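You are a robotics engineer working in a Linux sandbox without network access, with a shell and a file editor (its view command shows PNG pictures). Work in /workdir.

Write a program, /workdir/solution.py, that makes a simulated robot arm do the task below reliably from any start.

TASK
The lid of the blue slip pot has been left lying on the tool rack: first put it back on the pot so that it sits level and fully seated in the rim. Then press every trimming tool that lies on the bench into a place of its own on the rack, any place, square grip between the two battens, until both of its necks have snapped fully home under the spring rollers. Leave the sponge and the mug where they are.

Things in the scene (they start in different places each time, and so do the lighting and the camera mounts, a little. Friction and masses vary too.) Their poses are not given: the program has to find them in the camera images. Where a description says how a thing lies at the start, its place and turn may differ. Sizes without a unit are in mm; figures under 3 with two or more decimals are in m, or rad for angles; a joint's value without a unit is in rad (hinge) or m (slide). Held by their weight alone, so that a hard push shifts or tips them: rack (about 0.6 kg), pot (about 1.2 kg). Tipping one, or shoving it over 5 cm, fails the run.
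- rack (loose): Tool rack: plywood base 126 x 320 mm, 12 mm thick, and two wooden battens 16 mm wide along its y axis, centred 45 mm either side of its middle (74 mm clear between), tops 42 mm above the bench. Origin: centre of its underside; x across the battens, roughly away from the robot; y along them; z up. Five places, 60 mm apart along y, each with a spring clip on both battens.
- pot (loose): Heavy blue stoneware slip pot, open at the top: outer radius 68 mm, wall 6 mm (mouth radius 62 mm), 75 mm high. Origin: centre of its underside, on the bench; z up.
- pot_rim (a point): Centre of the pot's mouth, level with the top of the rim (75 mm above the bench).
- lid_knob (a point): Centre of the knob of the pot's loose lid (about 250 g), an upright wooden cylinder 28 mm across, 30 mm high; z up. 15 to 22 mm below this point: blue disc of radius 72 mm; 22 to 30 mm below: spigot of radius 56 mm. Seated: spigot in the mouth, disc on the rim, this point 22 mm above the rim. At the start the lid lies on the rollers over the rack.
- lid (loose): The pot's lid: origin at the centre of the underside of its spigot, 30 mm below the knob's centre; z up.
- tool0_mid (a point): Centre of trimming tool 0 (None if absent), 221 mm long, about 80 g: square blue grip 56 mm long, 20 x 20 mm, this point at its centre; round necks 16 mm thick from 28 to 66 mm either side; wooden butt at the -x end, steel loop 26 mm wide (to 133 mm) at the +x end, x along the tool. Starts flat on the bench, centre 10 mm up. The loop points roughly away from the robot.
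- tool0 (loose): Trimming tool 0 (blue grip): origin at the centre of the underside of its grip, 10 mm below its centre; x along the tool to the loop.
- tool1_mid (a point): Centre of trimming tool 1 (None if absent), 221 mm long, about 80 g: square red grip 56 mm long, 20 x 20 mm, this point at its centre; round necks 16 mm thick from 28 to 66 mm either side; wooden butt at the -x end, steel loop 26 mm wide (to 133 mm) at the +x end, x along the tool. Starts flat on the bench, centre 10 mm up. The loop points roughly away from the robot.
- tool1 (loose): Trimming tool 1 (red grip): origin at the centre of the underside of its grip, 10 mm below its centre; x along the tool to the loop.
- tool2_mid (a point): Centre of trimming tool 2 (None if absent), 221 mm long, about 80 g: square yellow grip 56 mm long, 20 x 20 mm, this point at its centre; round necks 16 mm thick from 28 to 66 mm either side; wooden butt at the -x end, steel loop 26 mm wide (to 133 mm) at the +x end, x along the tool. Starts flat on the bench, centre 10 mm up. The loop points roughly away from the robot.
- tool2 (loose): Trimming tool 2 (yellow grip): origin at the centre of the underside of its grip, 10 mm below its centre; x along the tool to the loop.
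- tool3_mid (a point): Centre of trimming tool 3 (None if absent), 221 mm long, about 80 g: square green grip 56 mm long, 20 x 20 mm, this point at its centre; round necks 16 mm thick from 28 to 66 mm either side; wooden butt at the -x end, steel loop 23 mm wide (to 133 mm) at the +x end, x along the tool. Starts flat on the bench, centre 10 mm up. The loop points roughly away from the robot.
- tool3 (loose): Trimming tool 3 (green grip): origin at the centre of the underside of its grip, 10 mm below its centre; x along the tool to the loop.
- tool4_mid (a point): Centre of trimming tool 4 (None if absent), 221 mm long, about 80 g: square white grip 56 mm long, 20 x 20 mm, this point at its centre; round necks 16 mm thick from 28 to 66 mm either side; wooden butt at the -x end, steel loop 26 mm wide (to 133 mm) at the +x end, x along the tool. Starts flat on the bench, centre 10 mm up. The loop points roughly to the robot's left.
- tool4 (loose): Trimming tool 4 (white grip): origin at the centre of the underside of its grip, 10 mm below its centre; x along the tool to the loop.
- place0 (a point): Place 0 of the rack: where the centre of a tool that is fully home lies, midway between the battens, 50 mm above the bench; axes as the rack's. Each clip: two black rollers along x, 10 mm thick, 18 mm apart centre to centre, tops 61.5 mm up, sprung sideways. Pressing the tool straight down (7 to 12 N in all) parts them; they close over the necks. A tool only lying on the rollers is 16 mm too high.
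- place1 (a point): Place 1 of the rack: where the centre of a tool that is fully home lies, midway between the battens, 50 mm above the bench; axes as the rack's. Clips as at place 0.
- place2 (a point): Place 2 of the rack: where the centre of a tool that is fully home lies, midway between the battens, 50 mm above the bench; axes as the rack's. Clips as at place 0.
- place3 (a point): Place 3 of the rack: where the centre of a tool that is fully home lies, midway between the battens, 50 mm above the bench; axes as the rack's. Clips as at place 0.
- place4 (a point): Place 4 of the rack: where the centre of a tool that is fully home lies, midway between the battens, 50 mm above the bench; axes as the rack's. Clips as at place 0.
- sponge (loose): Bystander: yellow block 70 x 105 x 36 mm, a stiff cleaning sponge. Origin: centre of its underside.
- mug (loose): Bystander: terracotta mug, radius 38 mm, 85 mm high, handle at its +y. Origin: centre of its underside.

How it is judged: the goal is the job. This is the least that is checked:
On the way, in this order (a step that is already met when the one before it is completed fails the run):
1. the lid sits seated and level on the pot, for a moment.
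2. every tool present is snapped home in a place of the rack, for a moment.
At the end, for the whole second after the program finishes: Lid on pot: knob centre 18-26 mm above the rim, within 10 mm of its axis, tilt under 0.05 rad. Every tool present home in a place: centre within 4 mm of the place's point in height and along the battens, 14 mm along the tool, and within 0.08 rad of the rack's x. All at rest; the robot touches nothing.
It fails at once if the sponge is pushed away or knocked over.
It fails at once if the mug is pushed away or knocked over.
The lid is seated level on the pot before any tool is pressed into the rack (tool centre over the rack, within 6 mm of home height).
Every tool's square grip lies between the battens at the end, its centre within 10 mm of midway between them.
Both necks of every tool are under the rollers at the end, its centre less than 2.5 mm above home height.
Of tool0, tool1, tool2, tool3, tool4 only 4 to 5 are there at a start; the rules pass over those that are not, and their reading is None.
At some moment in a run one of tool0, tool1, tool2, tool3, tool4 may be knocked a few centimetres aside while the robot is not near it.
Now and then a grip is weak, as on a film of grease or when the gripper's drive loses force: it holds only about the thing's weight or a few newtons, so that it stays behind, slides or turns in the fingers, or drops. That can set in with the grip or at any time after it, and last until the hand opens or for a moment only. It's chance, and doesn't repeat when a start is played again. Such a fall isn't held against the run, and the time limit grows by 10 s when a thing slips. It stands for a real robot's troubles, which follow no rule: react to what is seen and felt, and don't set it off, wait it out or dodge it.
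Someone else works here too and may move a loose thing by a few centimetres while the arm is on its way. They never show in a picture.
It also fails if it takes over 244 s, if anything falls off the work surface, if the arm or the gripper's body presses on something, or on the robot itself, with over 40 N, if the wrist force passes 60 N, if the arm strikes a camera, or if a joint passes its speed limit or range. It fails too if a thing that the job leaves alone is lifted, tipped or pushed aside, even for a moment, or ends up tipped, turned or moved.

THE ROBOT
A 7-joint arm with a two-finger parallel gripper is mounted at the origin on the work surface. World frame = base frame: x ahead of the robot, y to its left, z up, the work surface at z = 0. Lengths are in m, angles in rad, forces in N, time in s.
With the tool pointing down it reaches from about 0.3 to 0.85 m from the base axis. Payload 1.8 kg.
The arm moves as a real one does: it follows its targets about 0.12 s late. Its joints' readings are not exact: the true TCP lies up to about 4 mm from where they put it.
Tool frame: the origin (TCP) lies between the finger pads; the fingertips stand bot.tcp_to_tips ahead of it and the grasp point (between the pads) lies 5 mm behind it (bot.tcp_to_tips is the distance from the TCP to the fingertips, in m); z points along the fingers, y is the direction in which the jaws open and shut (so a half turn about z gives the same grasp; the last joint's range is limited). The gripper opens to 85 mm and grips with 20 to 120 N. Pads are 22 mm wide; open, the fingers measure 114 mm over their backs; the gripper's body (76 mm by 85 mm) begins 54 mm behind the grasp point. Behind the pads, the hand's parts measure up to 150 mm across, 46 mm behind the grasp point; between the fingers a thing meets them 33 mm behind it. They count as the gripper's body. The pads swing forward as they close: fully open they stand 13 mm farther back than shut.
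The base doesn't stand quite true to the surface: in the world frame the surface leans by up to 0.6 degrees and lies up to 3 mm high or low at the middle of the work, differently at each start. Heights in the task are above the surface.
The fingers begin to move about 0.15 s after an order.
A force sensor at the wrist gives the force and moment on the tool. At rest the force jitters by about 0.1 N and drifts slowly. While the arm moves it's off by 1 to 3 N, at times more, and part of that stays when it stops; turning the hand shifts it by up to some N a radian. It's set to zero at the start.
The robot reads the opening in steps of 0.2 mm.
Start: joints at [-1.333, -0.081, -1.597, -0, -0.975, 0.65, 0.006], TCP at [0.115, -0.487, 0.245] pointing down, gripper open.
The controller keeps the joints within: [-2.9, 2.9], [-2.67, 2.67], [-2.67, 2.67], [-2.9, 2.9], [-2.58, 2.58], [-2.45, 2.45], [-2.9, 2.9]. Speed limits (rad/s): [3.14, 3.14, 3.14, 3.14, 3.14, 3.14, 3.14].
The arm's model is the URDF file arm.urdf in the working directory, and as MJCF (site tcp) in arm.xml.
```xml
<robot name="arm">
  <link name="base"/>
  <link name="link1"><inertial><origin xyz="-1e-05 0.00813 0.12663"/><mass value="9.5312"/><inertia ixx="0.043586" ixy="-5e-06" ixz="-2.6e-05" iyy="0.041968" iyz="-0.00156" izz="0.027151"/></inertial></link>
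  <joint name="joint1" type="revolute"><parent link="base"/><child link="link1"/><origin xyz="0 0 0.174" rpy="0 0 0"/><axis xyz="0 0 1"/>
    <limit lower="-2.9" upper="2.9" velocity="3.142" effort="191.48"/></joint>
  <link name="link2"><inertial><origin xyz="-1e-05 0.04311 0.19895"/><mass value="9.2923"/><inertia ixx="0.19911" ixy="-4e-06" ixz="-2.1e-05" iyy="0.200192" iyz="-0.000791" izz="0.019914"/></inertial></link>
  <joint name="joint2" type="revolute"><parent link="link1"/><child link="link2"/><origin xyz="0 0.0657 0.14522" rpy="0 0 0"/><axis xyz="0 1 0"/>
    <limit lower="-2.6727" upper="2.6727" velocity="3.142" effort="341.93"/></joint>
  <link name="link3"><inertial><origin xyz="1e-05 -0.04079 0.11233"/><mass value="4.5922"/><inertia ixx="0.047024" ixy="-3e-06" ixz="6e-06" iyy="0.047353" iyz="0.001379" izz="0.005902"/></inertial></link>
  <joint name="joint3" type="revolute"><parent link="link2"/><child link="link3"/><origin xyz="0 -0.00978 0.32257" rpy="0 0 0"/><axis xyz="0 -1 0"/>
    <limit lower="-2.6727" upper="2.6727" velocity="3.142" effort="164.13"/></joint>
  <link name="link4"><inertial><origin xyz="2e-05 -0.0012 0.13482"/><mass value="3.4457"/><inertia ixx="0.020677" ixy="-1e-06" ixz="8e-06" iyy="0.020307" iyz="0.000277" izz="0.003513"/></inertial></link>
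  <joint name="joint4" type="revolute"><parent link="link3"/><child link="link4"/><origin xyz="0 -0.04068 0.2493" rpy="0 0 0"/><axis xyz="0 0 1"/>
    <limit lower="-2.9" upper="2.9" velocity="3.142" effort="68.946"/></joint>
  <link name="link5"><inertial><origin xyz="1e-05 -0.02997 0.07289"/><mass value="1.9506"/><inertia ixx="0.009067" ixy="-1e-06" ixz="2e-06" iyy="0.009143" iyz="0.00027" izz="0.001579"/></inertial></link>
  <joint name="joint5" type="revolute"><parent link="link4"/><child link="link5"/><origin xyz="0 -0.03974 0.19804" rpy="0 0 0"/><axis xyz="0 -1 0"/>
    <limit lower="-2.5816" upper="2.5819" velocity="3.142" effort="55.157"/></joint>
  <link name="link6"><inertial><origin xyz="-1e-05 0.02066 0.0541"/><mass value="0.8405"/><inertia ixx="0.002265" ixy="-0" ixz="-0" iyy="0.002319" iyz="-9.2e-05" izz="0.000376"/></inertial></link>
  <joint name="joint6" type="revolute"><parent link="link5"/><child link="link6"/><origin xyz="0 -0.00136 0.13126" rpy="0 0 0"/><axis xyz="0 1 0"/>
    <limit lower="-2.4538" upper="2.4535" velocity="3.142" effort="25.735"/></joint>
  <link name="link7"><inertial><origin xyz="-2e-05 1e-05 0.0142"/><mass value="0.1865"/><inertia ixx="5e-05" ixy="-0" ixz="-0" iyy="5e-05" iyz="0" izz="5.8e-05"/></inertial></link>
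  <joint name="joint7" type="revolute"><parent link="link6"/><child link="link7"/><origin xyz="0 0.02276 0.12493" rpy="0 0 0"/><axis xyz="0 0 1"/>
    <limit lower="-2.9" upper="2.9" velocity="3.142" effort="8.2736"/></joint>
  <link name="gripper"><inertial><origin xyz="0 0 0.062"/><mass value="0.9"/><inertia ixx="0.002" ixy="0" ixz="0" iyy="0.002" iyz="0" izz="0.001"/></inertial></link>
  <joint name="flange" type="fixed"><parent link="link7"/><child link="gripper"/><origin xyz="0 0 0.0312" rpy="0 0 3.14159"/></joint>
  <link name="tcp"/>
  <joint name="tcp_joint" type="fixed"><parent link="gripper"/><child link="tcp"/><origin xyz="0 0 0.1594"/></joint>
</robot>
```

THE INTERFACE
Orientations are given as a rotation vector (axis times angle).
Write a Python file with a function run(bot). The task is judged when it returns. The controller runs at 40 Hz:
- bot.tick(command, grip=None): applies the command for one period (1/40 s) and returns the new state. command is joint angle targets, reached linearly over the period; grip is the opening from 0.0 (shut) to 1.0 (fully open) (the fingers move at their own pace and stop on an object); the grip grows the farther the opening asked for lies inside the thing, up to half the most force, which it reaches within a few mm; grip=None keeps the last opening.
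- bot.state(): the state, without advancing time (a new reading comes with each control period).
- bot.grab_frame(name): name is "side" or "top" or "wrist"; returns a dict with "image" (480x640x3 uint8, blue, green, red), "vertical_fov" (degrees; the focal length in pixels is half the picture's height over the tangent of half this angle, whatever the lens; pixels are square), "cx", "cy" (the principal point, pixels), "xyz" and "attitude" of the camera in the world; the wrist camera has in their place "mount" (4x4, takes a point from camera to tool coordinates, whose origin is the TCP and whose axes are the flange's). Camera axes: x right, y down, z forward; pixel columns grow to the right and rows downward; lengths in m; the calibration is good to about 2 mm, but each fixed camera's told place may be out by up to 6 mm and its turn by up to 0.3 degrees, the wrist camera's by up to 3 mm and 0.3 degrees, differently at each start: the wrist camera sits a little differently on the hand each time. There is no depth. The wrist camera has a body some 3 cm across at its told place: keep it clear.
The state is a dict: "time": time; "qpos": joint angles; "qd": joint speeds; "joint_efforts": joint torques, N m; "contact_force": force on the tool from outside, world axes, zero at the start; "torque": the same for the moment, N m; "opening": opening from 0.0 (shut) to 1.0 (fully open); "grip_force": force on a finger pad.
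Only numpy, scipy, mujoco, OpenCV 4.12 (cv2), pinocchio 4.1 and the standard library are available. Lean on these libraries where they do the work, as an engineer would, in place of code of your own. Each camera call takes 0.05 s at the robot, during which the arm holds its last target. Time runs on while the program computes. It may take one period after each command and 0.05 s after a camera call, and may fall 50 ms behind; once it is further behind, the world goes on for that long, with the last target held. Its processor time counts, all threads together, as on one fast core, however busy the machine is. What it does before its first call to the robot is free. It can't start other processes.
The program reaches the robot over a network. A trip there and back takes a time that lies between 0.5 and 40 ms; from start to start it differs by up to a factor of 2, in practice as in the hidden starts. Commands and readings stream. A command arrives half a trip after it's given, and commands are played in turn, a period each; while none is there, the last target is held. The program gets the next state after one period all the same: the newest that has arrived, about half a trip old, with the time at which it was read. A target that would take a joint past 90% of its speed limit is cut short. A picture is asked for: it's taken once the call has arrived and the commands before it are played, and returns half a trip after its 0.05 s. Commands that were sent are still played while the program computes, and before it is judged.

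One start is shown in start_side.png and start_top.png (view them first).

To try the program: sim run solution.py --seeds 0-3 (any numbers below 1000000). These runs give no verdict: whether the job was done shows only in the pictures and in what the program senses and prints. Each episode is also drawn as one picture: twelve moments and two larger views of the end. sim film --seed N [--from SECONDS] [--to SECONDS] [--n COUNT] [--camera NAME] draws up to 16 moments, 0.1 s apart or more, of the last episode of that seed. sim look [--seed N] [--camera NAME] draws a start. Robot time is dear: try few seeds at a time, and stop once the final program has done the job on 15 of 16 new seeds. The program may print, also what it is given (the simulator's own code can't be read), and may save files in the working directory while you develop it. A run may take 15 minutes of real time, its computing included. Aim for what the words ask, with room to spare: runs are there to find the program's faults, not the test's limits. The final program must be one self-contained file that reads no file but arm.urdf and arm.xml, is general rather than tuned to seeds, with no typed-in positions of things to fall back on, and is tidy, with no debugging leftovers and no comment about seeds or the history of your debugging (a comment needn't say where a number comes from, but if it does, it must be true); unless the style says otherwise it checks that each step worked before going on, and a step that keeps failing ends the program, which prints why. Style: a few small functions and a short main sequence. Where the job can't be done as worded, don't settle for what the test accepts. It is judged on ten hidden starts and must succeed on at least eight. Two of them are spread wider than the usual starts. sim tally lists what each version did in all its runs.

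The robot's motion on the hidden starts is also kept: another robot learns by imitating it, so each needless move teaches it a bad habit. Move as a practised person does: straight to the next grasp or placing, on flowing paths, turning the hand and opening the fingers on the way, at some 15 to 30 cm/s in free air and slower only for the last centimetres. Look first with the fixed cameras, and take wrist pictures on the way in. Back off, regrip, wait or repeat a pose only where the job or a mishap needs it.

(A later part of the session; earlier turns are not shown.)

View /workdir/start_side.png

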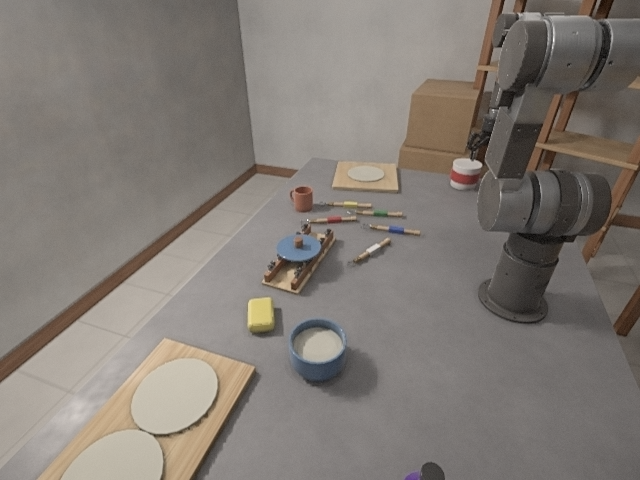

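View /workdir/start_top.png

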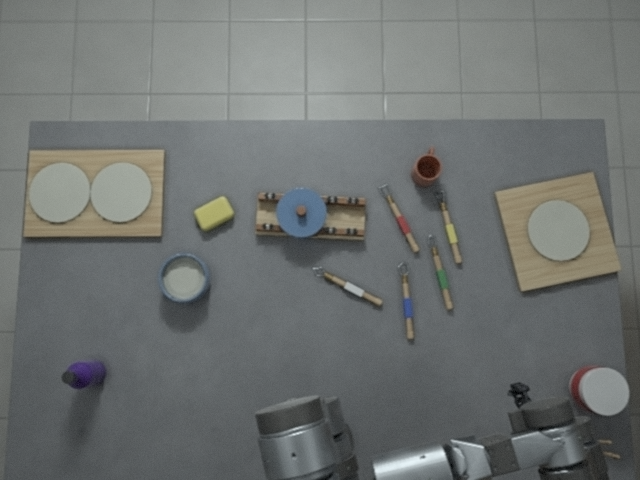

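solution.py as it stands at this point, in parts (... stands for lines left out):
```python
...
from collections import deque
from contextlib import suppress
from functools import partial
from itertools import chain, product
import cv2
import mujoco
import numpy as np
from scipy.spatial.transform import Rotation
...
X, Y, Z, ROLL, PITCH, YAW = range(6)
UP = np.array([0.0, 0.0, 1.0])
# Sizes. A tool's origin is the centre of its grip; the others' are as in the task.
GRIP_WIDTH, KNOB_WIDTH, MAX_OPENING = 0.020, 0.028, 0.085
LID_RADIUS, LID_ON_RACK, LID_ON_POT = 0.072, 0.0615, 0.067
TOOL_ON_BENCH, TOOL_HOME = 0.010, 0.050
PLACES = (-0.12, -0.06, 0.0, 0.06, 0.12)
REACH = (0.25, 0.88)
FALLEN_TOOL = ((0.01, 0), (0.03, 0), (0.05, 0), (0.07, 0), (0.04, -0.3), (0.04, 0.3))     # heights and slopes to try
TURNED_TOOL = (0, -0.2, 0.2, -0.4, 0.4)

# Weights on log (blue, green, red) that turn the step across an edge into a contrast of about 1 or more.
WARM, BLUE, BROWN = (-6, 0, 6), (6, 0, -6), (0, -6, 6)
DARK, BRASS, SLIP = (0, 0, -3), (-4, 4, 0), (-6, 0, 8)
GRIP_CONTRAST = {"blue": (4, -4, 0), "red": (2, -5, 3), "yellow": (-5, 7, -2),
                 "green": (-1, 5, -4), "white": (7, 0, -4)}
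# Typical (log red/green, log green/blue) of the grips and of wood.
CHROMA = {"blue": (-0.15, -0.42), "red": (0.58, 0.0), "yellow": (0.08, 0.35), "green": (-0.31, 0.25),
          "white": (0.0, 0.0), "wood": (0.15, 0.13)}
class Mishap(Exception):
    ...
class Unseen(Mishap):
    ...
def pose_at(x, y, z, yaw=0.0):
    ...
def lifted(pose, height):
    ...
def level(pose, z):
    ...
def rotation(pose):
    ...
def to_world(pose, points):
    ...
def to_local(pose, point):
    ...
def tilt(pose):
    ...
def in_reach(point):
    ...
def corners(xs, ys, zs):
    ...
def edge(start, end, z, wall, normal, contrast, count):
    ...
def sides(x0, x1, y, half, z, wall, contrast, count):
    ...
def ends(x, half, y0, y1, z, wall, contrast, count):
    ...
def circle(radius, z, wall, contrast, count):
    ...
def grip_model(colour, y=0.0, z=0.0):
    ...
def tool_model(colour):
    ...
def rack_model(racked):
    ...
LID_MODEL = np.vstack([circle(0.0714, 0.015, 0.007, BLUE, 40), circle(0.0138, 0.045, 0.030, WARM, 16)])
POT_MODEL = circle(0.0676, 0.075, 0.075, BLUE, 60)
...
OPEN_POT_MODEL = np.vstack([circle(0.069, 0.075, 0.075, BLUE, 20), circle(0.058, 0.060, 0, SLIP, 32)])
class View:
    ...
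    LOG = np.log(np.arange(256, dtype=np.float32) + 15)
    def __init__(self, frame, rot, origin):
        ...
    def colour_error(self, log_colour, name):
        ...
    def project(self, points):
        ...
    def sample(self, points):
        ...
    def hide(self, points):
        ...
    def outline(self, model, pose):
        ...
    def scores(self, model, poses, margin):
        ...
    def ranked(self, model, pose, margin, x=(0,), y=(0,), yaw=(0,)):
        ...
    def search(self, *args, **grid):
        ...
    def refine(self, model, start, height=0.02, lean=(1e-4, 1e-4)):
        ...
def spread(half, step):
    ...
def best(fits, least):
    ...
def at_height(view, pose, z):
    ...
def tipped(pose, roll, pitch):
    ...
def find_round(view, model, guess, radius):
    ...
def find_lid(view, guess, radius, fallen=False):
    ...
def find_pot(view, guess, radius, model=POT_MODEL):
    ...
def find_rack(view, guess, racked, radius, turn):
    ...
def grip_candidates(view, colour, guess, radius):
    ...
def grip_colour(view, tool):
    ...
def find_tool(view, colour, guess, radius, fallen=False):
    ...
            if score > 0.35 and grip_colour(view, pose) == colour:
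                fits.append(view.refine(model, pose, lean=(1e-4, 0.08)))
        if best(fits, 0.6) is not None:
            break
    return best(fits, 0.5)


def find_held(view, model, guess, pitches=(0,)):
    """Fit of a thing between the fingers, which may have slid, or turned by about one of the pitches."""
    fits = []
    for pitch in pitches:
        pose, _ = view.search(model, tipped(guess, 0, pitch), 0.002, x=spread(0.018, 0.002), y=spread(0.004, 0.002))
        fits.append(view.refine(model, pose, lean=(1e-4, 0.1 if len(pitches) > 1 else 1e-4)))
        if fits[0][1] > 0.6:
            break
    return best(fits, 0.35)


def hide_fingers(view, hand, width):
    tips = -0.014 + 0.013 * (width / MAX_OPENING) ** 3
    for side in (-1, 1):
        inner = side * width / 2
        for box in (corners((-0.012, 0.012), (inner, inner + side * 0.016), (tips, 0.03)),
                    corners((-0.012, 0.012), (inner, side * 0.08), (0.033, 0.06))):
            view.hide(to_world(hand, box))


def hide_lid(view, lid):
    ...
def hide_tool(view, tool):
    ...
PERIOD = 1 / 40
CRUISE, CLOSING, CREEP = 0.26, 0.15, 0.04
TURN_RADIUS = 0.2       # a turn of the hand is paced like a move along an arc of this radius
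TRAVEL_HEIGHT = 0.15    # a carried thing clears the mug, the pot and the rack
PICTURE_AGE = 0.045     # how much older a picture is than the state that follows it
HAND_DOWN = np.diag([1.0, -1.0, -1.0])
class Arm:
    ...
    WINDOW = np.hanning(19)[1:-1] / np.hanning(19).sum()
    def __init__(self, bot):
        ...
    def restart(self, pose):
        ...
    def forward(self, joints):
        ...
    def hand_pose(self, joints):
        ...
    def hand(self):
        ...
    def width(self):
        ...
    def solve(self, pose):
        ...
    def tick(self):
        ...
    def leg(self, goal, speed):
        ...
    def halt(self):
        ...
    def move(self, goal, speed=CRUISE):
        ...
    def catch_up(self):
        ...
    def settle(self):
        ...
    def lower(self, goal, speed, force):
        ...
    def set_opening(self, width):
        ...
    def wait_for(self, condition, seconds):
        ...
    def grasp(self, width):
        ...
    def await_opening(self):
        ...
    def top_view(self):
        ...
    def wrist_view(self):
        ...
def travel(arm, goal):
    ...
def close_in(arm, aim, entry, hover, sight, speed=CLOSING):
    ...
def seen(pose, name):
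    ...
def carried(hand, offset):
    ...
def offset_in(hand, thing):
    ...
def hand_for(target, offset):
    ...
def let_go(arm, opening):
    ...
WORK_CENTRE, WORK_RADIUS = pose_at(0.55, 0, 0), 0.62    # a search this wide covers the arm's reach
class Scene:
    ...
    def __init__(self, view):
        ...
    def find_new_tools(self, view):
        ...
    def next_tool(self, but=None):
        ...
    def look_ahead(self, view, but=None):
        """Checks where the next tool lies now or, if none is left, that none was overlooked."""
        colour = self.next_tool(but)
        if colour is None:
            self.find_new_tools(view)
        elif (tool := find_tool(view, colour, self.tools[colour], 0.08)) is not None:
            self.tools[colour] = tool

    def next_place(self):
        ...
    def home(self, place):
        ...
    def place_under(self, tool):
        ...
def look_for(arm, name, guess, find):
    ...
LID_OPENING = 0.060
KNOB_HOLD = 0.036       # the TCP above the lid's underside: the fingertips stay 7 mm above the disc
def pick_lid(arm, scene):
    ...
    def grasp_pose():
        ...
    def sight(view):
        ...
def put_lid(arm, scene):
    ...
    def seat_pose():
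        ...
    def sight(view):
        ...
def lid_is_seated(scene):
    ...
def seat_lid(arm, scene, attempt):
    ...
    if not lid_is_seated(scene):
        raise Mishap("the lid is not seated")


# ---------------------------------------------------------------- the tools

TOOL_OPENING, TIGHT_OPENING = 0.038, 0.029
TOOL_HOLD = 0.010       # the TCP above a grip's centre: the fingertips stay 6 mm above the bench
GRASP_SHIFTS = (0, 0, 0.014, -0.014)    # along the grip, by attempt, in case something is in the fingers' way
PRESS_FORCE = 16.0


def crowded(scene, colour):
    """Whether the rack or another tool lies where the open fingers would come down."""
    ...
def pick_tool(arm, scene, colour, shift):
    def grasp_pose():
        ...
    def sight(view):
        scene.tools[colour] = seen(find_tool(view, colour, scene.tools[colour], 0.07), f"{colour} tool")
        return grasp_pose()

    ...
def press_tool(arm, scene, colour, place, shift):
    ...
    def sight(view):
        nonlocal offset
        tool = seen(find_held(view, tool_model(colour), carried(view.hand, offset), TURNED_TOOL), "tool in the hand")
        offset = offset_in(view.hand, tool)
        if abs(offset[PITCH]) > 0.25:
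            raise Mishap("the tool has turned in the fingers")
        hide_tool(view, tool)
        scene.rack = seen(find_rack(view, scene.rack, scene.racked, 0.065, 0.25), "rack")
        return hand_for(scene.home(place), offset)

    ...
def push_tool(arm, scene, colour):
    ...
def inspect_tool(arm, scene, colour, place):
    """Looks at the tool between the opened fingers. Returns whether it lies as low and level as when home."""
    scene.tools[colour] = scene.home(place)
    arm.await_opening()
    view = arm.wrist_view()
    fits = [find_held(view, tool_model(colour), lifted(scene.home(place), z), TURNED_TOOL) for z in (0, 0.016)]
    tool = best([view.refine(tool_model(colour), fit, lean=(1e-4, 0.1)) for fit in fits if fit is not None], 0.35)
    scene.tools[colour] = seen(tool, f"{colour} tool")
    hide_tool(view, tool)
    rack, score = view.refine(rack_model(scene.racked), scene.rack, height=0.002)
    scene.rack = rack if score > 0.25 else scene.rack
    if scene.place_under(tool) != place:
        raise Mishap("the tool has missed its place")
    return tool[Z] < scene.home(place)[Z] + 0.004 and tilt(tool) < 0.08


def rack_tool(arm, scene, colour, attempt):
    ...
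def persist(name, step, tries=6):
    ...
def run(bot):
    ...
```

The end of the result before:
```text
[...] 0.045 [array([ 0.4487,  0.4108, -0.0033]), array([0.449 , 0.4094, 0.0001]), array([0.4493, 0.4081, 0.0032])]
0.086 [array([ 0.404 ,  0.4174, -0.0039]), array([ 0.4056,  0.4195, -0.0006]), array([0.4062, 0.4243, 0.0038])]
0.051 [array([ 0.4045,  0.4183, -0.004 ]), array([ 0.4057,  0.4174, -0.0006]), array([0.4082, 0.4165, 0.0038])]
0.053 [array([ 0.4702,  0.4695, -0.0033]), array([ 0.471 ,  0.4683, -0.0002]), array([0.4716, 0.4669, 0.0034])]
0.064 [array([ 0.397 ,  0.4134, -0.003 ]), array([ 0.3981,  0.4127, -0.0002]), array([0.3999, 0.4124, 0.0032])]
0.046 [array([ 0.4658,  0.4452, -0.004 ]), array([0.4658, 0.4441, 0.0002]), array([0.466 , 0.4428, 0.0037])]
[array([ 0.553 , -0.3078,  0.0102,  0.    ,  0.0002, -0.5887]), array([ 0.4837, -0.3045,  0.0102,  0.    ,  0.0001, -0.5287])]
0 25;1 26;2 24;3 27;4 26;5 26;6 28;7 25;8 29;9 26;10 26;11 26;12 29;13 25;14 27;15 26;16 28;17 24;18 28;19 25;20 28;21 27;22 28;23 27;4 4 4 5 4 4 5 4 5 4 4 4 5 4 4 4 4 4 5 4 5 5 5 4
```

```bash
cd /workdir; python - <<'E'
s=open('solution.py').read()
def rep(a,b):
    global s
    assert a in s,a
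    s=s.replace(a,b)
def between(a,b,new):
    global s
    i=s.index(a); j=s.index(b,i) if b else len(s); s=s[:i]+new+s[j:]
between("def find_held","def hide_fingers",'''def find_held(view, model, guess, slips=()):
    """Fit of a thing between the fingers. Unless it is plainly at the guess, the slips (rise, pitch) are tried too."""
    fits = []
    for rise, pitch in ((0, 0), *slips):
        start = tipped(lifted(guess, rise), 0, pitch)
        start, _ = view.search(model, start, 0.002, x=spread(0.018, 0.002), y=spread(0.004, 0.002))
        fits.append(view.refine(model, start, lean=(1e-4, 0.1 if slips else 1e-4)))
        pose, score = fits[0]
        if score > 0.55 and abs(pose[Z] - guess[Z]) < 0.007 and tilt(pose) < 0.06:
            break
    return best(fits, 0.35)


''')
rep("TURNED_TOOL = (0, -0.2, 0.2, -0.4, 0.4)\n","SLIPPED_TOOL = ((-0.008, 0), (0.016, 0), (0, -0.2), (0, 0.2), (0, -0.4), (0, 0.4))      # rises and slopes to try\n")
between("    fits = [find_held(view, tool_model(colour), lifted","    scene.tools[colour] = seen(tool","    tool = find_held(view, tool_model(colour), scene.home(place), SLIPPED_TOOL)\n")
rep("TURNED_TOOL","SLIPPED_TOOL")
rep("TOOL_HOLD = 0.010       # the TCP above a grip's centre: the fingertips stay 6 mm","TOOL_HOLD = 0.011       # the TCP above a grip's centre: the fingertips stay 7 mm")
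rep("self.tools[colour], 0.08)","self.tools[colour], 0.12)")
rep("scene.tools[colour], 0.07)","scene.tools[colour], 0.09)")
open('solution.py','w').write(s)
E
sed -i 's/TURNED_TOOL/SLIPPED_TOOL/' t1.py t4.py t5.py
cat > inject.py <<'E'

# ---- fault injection (development only)
_I=dict(n=0,t0=None,rng=None)
_g=Arm.grasp
def _grasp(s,w):
    _g(s,w)
    if _I['rng'] is None: _I['rng']=np.random.default_rng(int(abs(s.lead[0])*1e3))
    r=_I['rng']; _I['n']+=1; _I['t0']=None
    if not _I.get('last'):
        mode='drop' if w>.025 else r.choice(['drop','drop','loose','blip'])
        _I.update(t0=_t()+(r.uniform(.7,2.3) if mode!='loose' else r.uniform(1,2.8)),mode=mode,w=w); print('   INJECT',mode,'at %.2f'%_I['t0'])
    _I['last']=_I['t0'] is not None
Arm.grasp=_grasp
_tick=_Bot.tick
def _tk(s,q,g=None):
    if g>0 and _I['t0'] and _t()>_I['t0']: _I['t0']=None
    if _I['t0'] and g==0 and _t()>_I['t0']:
        dt=_t()-_I['t0']
        if _I['mode']=='drop' and dt<.3: g=(_I['w']+.006)/.085
        if _I['mode']=='loose': g=(_I['w']-.0004)/.085
        if _I['mode']=='blip' and dt<.06: g=(_I['w']+.0005)/.085
    return _tick(s,q,g)
_Bot.tick=_tk
E
cat solution.py dev_tail.py inject.py > devi.py; sim run devi.py --seeds 6-8 > o.txt; grep -v "find_tool F\|lower stop=False\|grasp w" o.txt | cut -c1-170
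```

```text
seed 6: ran (71.45 s, 0.66 s of it while the program computed)
  peaks (forces smoothed over 0.04 s; joint_speed as a share of its limit): {'wrist_N': 22.58, 'joint_speed': 0.53}; upsets: ['tool0 knocked at 17.7 s']
  printed:
      0.00 find_lid F0 [565.2, 137.3, 61.5, 0.003, -0.004, 0.0] s=0.84  
      0.00 find_pot F0 [448.2, 412.7, -0.0, 0.0, 0.0, 0.0] s=0.65  
      0.00 find_rack F0 [560.9, 111.9, 0.7, -0.0, -0.0, -0.047] s=0.46  
      3.68 find_lid w1 [569.6, 141.6, 65.5, -0.009, 0.006, 0.0] s=0.88  
       INJECT drop at 7.25
      6.99 find_held w2 [463.2, 375.4, 112.8, 0.0, 0.001, 0.0] s=0.76  held [-0.3, -0.6, -36.4, -0.0, -0.0, -1.187]
      6.99 find_pot w2 [450.3, 419.9, 0.4, 0.0, 0.0, 0.0] s=0.69  
      7.80   lower stop=True z=122.8 goal=88.7 xyerr=[ 0.5 -0.2]
      8.76 find_lid w4 [450.0, 415.9, 74.3, -0.007, 0.004, 0.0] s=0.85  
     10.93 find_tool w5 [425.4, 19.3, 12.1, -0.0, -0.004, 1.226] s=0.84 white 
     14.39 find_held w6 [562.2, 228.2, 131.5, -0.002, -0.011, -0.026] s=0.68  held [0.1, -0.8, -8.2, -0.0, -0.017, 0.002]
     14.39 find_rack w6 [566.6, 116.0, 4.8, 0.0, 0.0, -0.039] s=0.60  
     15.78   lower stop=True z=62.5 goal=49.0 xyerr=[-0.2 -0.2]
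     16.07 find_held w8 [571.9, 236.0, 55.1, 0.0, -0.01, -0.04] s=0.73  held [1.3, -0.3, -4.0, 0.001, -0.011, 0.001]
     16.07 inspect_tool -> True
     18.97 find_tool w9 [449.6, -170.2, 12.7, 0.0, -0.002, -0.111] s=0.77 blue 
     19.60 find_tool w10 [450.3, -170.1, 13.8, 0.0, 0.005, -0.106] s=0.84 blue 
       INJECT blip at 23.00
    racking the blue tool: it slipped out of the fingers
     24.08 find_tool w11 [559.5, 136.7, 51.6, 0.0, 0.002, -0.038] s=0.57 blue 
     24.08 find_rack w11 [566.4, 116.2, 6.9, 0.0, 0.0, -0.038] s=0.63  
     24.71 find_tool w12 [560.0, 136.8, 51.3, 0.0, -0.002, -0.036] s=0.55 blue 
     27.68 find_held w13 [567.0, 173.4, 139.1, -0.0, 0.005, -0.037] s=0.65  held [-0.6, -0.6, -8.8, 0.0, 0.004, -0.0]
     27.68 find_rack w13 [563.0, 112.9, 3.8, -0.0, 0.0, -0.034] s=0.63  
     29.12   lower stop=True z=62.5 goal=48.7 xyerr=[-0.6 -0.2]
     29.38 find_held w15 [565.9, 170.5, 54.2, -0.0, -0.007, -0.004] s=0.66  held [0.8, -2.9, -5.1, 0.0, -0.008, 0.03]
     29.38 inspect_tool -> True
     32.27 find_tool w16 [529.2, -308.6, 13.2, 0.0, 0.001, 0.24] s=0.82 yellow 
       INJECT drop at 35.70
    racking the yellow tool: it slipped out of the fingers
     37.09 find_tool w17 [550.9, 12.5, 50.2, -0.0, 0.008, -0.012] s=0.55 yellow 
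     37.09 find_rack w17 [562.1, 112.7, 5.2, -0.0, 0.0, -0.034] s=0.62  
     38.03 find_tool w18 [550.9, 13.7, 51.0, -0.0, 0.017, -0.002] s=0.54 yellow 
     41.19 find_held w19 [561.0, 109.8, 139.9, 0.0, -0.001, -0.032] s=0.61  held [-0.5, -1.1, -10.1, -0.0, 0.001, -0.004]
     41.19 find_rack w19 [559.5, 109.1, 5.0, 0.0, 0.0, -0.047] s=0.58  
     42.58   lower stop=True z=62.9 goal=51.0 xyerr=[-0.7 -0.4]
     42.83 find_held w21 [559.5, 111.0, 53.5, 0.0, 0.012, -0.073] s=0.57  held [-0.2, 1.2, -7.5, 0.001, 0.011, -0.031]
     42.83 inspect_tool -> True
     45.83 find_tool w22 [513.4, -396.6, 10.7, -0.0, -0.009, 0.29] s=0.83 red 
       INJECT drop at 48.88
    racking the red tool: it slipped out of the fingers
     50.22 find_tool w23 [545.2, -96.7, 12.5, 0.0, -0.007, 0.045] s=0.83 red 
     50.22 find_rack w23 [557.1, 107.7, 7.2, 0.0, 0.0, -0.046] s=0.57  
     51.04 find_tool w24 [545.3, -96.7, 11.6, -0.0, -0.01, 0.045] s=0.84 red 
     54.11 find_held w25 [554.8, 44.1, 143.1, 0.001, -0.004, -0.04] s=0.69  held [-0.5, -0.8, -9.7, 0.0, 0.001, 0.003]
     54.11 find_rack w25 [559.6, 109.0, 3.9, 0.0, 0.0, -0.047] s=0.56  
     55.50   lower stop=True z=63.2 goal=49.7 xyerr=[-0.8 -0.3]
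     55.78 find_held w27 [556.3, 48.4, 53.8, 0.0, 0.011, -0.045] s=0.69  held [-0.5, -1.3, -7.7, 0.0, 0.01, 0.005]
     55.78 inspect_tool -> True
     58.99 find_tool w28 [497.8, -517.0, 11.2, -0.0, -0.013, 0.194] s=0.84 green 
       INJECT blip at 62.16
    racking the green tool: it slipped out of the fingers
     63.23 find_tool w29 [543.8, -155.7, 9.8, 0.0, -0.005, -0.694] s=0.82 green 
     63.23 find_rack w29 None s=0.01  
     64.41 find_tool w30 [544.3, -156.6, 10.2, 0.0, -0.017, -0.694] s=0.83 green 
     67.53 find_held w31 [555.2, -14.0, 143.4, 0.001, 0.0, -0.06] s=0.67  held [0.0, -0.9, -8.4, 0.0, 0.008, 0.004]
     67.53 find_rack w31 [558.6, 108.4, 4.1, 0.0, 0.0, -0.044] s=0.56  
     68.92   lower stop=True z=59.8 goal=48.5 xyerr=[-0.9 -0.1]
     69.21 find_held w33 [552.7, -11.8, 53.7, 0.0, 0.012, -0.044] s=0.68  held [0.1, -1.5, -4.2, -0.0, 0.01, 0.005]
     69.21 inspect_tool -> True
    The lid is seated and 5 tools are home.
    saved d/r182167.pkl
seed 7: ran (85.28 s, 0.78 s of it while the program computed)
  peaks (forces smoothed over 0.04 s; joint_speed as a share of its limit): {'wrist_N': 24.61, 'joint_speed': 0.52}; upsets: ['tool1 knocked at 28.7 s']
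  printed:
      0.00 find_lid F0 [545.6, 158.1, 61.8, 0.002, -0.001, 0.0] s=0.85  
      0.00 find_pot F0 [462.4, 425.1, 0.0, 0.0, -0.0, -0.0] s=0.65  
      0.00 find_rack F0 [538.3, 129.5, 0.4, 0.0, -0.0, -0.099] s=0.51  
      3.67 find_lid w1 [549.1, 162.1, 64.1, -0.008, 0.004, 0.0] s=0.88  
       INJECT drop at 6.08
    seating the lid: it slipped out of the fingers
      7.38 find_lid w2 [500.6, 306.8, 37.2, -0.546, -0.182, -0.0] s=0.79  
      8.23 find_lid w3 [499.3, 307.0, 36.4, -0.582, -0.174, -0.0] s=0.74  
      9.17   lower stop=True z=75.2 goal=66.1 xyerr=[-0.5 -0.9]
    seating the lid: it slipped out of the fingers
     10.72 find_lid w4 [501.4, 304.8, 37.0, -0.556, -0.171, -0.0] s=0.84  
     11.47 find_lid w5 [501.5, 305.5, 36.8, -0.595, -0.164, -0.0] s=0.74  
     12.41   lower stop=True z=75.4 goal=66.2 xyerr=[-0.4 -1.6]
       INJECT drop at 14.39
     13.91 find_held w6 [466.9, 387.0, 103.4, -0.0, 0.004, 0.001] s=0.80  held [1.5, 1.2, -42.6, -0.0, 0.0, -0.948]
     13.91 find_pot w6 [456.3, 460.9, 0.3, 0.0, 0.0, 0.0] s=0.48  
     14.32 find_held w7 [462.1, 424.0, 104.1, 0.0, 0.002, 0.0] s=0.78  held [1.6, 1.2, -42.4, -0.0, 0.0, -0.948]
     14.32 find_pot w7 [457.4, 464.3, 0.9, 0.0, 0.0, 0.0] s=0.71  
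    seating the lid: it slipped out of the fingers
     15.84 find_lid w8 [446.5, 469.5, 71.2, -0.003, 0.012, -0.0] s=0.86  
     18.16 find_lid w9 [448.2, 469.6, 70.6, 0.03, 0.008, -0.0] s=0.85  
     20.82 find_held w10 [419.9, 478.2, 113.6, -0.005, -0.003, 0.003] s=0.78  held [2.0, 1.2, -35.8, 0.0, 0.0, 1.229]
     20.82 find_pot w10 [452.0, 466.9, 1.2, 0.0, 0.0, 0.0] s=0.72  
     22.05   lower stop=True z=107.0 goal=89.0 xyerr=[ 0.8 -0.6]
     23.01 find_lid w12 [452.8, 467.9, 73.3, 0.033, 0.005, 0.0] s=0.85  
     26.30 find_tool w13 [618.0, -209.1, 5.8, -0.0, 0.006, 0.217] s=0.84 blue 
       INJECT loose at 29.39
     30.42 find_held w14 [546.3, 189.7, 139.6, 0.004, -0.004, -0.089] s=0.69  held [0.2, 0.9, -8.1, -0.0, 0.003, 0.003]
     30.42 find_rack w14 [545.9, 133.3, 2.1, 0.0, -0.0, -0.087] s=0.55  
     31.83   lower stop=True z=59.8 goal=46.2 xyerr=[-0.2 -0.4]
     32.10 find_held w16 [551.7, 192.9, 52.3, 0.0, 0.006, -0.085] s=0.77  held [1.9, 1.3, -3.6, 0.002, 0.004, 0.005]
     32.10 inspect_tool -> True
     35.16 find_tool w17 None s=0.00 red 
     36.02 find_tool w18 None s=0.00 red 
    racking the red tool: cannot see the red tool
     36.60 find_tool w19 None s=0.00 red 
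     37.63 find_tool w20 None s=0.00 red 
     41.00 find_rack F21 [537.8, 128.9, 5.0, 0.0, -0.0, -0.1] s=0.57  
     44.58 find_tool w22 None s=0.00 red 
     45.45 find_tool w23 None s=0.00 red 
    racking the red tool: cannot see the red tool
     46.04 find_tool w24 None s=0.00 red 
     47.08 find_tool w25 None s=0.00 red 
     50.43 find_rack F26 [537.9, 128.8, 5.5, 0.0, -0.0, -0.099] s=0.57  
     53.94 find_tool w27 None s=0.00 red 
     54.80 find_tool w28 None s=0.00 red 
    racking the red tool: cannot see the red tool
     55.39 find_tool w29 None s=0.00 red 
     56.43 find_tool w30 None s=0.00 red 
     59.80 find_rack F31 [537.8, 128.6, 6.1, 0.0, -0.0, -0.098] s=0.56  
     63.32 find_tool w32 None s=0.00 red 
     64.17 find_tool w33 None s=0.00 red 
    racking the red tool: cannot see the red tool
     64.76 find_tool w34 None s=0.00 red 
     65.79 find_tool w35 None s=0.00 red 
     69.15 find_rack F36 [537.6, 128.7, 6.4, 0.0, -0.0, -0.099] s=0.57  
     72.72 find_tool w37 None s=0.00 red 
     73.58 find_tool w38 None s=0.00 red 
    racking the red tool: cannot see the red tool
     74.17 find_tool w39 None s=0.00 red 
     75.22 find_tool w40 None s=0.00 red 
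     78.58 find_rack F41 [537.5, 128.6, 6.8, 0.0, -0.0, -0.099] s=0.57  
     82.17 find_tool w42 None s=0.00 red 
     83.03 find_tool w43 None s=0.00 red 
    racking the red tool: cannot see the red tool
    Giving up: racking the red tool failed 6 times
    saved d/r182143.pkl
seed 8: ran (59.39 s, 0.66 s of it while the program computed)
  peaks (forces smoothed over 0.04 s; joint_speed as a share of its limit): {'wrist_N': 22.73, 'joint_speed': 0.48}; upsets: ['pot was moved 16 mm at 7.3 s', 'tool3 knock
  printed:
      0.00 find_lid F0 [666.3, 143.3, 61.6, 0.001, -0.008, 0.0] s=0.82  
      0.00 find_pot F0 [389.9, 304.7, -0.0, 0.0, -0.0, 0.0] s=0.61  
      0.00 find_rack F0 [669.5, 113.2, 0.8, -0.0, -0.0, 0.101] s=0.52  
      4.18 find_lid w1 [667.3, 145.9, 60.3, -0.007, -0.01, -0.0] s=0.85  
       INJECT drop at 6.54
    seating the lid: it slipped out of the fingers
      7.92 find_lid w2 [488.8, 201.1, 1.1, -0.002, -0.003, 0.0] s=0.83  
      8.85 find_lid w3 [488.1, 201.2, -1.9, -0.006, -0.007, 0.0] s=0.83  
     11.89 find_held w4 [413.7, 275.7, 114.8, 0.001, 0.001, 0.001] s=0.82  held [-0.1, 1.2, -35.0, -0.0, -0.0, -1.5]
     11.89 find_pot w4 [397.4, 322.9, -0.3, 0.0, -0.0, -0.0] s=0.69  
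     13.46   lower stop=True z=102.0 goal=86.7 xyerr=[0.4 0.2]
     14.43 find_lid w6 [398.8, 323.5, 68.5, -0.009, -0.003, -0.0] s=0.83  
     16.08 find_tool w7 [545.6, 93.8, 7.7, -0.0, -0.031, 1.286] s=0.83 white 
       INJECT loose at 19.59
     19.54 find_held w8 [653.9, 232.3, 133.4, -0.001, -0.002, 0.117] s=0.76  held [-0.4, 1.2, -9.6, -0.0, -0.004, -0.003]
     19.54 find_rack w8 [672.9, 118.1, -1.0, -0.0, 0.0, 0.102] s=0.57  
     21.06   lower stop=True z=58.0 goal=44.6 xyerr=[-0.4 -0.2]
     21.32 find_held w10 [661.3, 237.7, 49.8, -0.0, -0.008, 0.102] s=0.74  held [2.0, 1.8, -3.5, 0.001, -0.013, -0.003]
     21.32 inspect_tool -> True
     24.24 find_tool w11 [584.6, -241.8, 5.8, -0.0, -0.02, -0.389] s=0.83 blue 
     25.28   lower stop=True z=22.4 goal=16.8 xyerr=[-0.1 -0.2]
     28.23 find_held w12 [667.0, 176.6, 131.7, -0.0, -0.005, 0.097] s=0.69  held [1.2, 1.0, -10.7, -0.0, -0.008, -0.001]
     28.23 find_rack w12 [673.6, 117.4, -0.3, -0.0, -0.0, 0.104] s=0.60  
     29.54   lower stop=True z=59.0 goal=46.5 xyerr=[-0.7  0.2]
     29.82 find_held w14 [666.9, 177.6, 48.9, -0.0, -0.003, 0.104] s=0.76  held [1.7, 1.3, -8.0, 0.001, -0.005, -0.001]
     29.82 inspect_tool -> True
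     32.67 find_tool w15 [611.0, -290.1, 5.0, -0.0, -0.014, -0.398] s=0.84 green 
       INJECT blip at 36.17
     36.81 find_held w16 [671.3, 117.9, 127.9, 0.001, -0.004, 0.105] s=0.70  held [-0.2, 0.9, -14.7, -0.0, -0.006, -0.0]
     36.81 find_rack w16 [674.0, 117.7, -1.9, -0.0, -0.0, 0.105] s=0.60  
     38.12   lower stop=True z=62.8 goal=48.8 xyerr=[-0.6  0.1]
     38.42 find_held w18 [673.7, 117.9, 48.4, -0.0, -0.0, 0.106] s=0.79  held [1.2, 1.0, -10.5, 0.0, -0.004, -0.0]
     38.42 inspect_tool -> True
     41.58 find_tool w19 [470.6, -404.8, 9.8, -0.0, -0.001, -0.281] s=0.84 yellow 
     46.06 find_held w20 [676.2, 57.8, 129.1, 0.0, 0.004, 0.104] s=0.68  held [-0.7, 1.1, -12.4, -0.0, 0.001, 0.0]
     46.06 find_rack w20 [673.6, 117.4, -2.0, -0.0, 0.0, 0.106] s=0.58  
     47.35   lower stop=True z=59.9 goal=46.4 xyerr=[-0.7  0.3]
     47.64 find_held w22 [679.5, 58.3, 48.1, -0.0, 0.002, 0.101] s=0.71  held [-0.0, 0.9, -9.5, -0.0, -0.0, -0.005]
     47.64 inspect_tool -> True
     50.93 find_tool w23 [454.0, -480.5, 8.0, -0.0, -0.011, -0.141] s=0.84 red 
       INJECT loose at 54.56
     55.54 find_held w24 [682.0, -1.2, 132.5, 0.001, -0.001, 0.101] s=0.71  held [-0.5, 1.1, -9.5, -0.0, -0.004, -0.0]
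     55.54 find_rack w24 [673.6, 117.1, -0.4, -0.0, 0.0, 0.105] s=0.58  
     56.85   lower stop=True z=57.7 goal=45.1 xyerr=[-0.8  0. ]
     57.13 find_held w26 [685.5, -2.2, 48.7, -0.0, -0.002, 0.103] s=0.73  held [-0.2, 1.0, -6.8, -0.0, -0.004, -0.002]
     57.13 inspect_tool -> True
    The lid is seated and 5 tools are home.
    saved d/r181931.pkl
seed 6 drawn, picture: /workdir/pics/film_13_6.png
seed 7 drawn, picture: /workdir/pics/film_13_7.png
seed 8 drawn, picture: /workdir/pics/film_13_8.png
3 run
```

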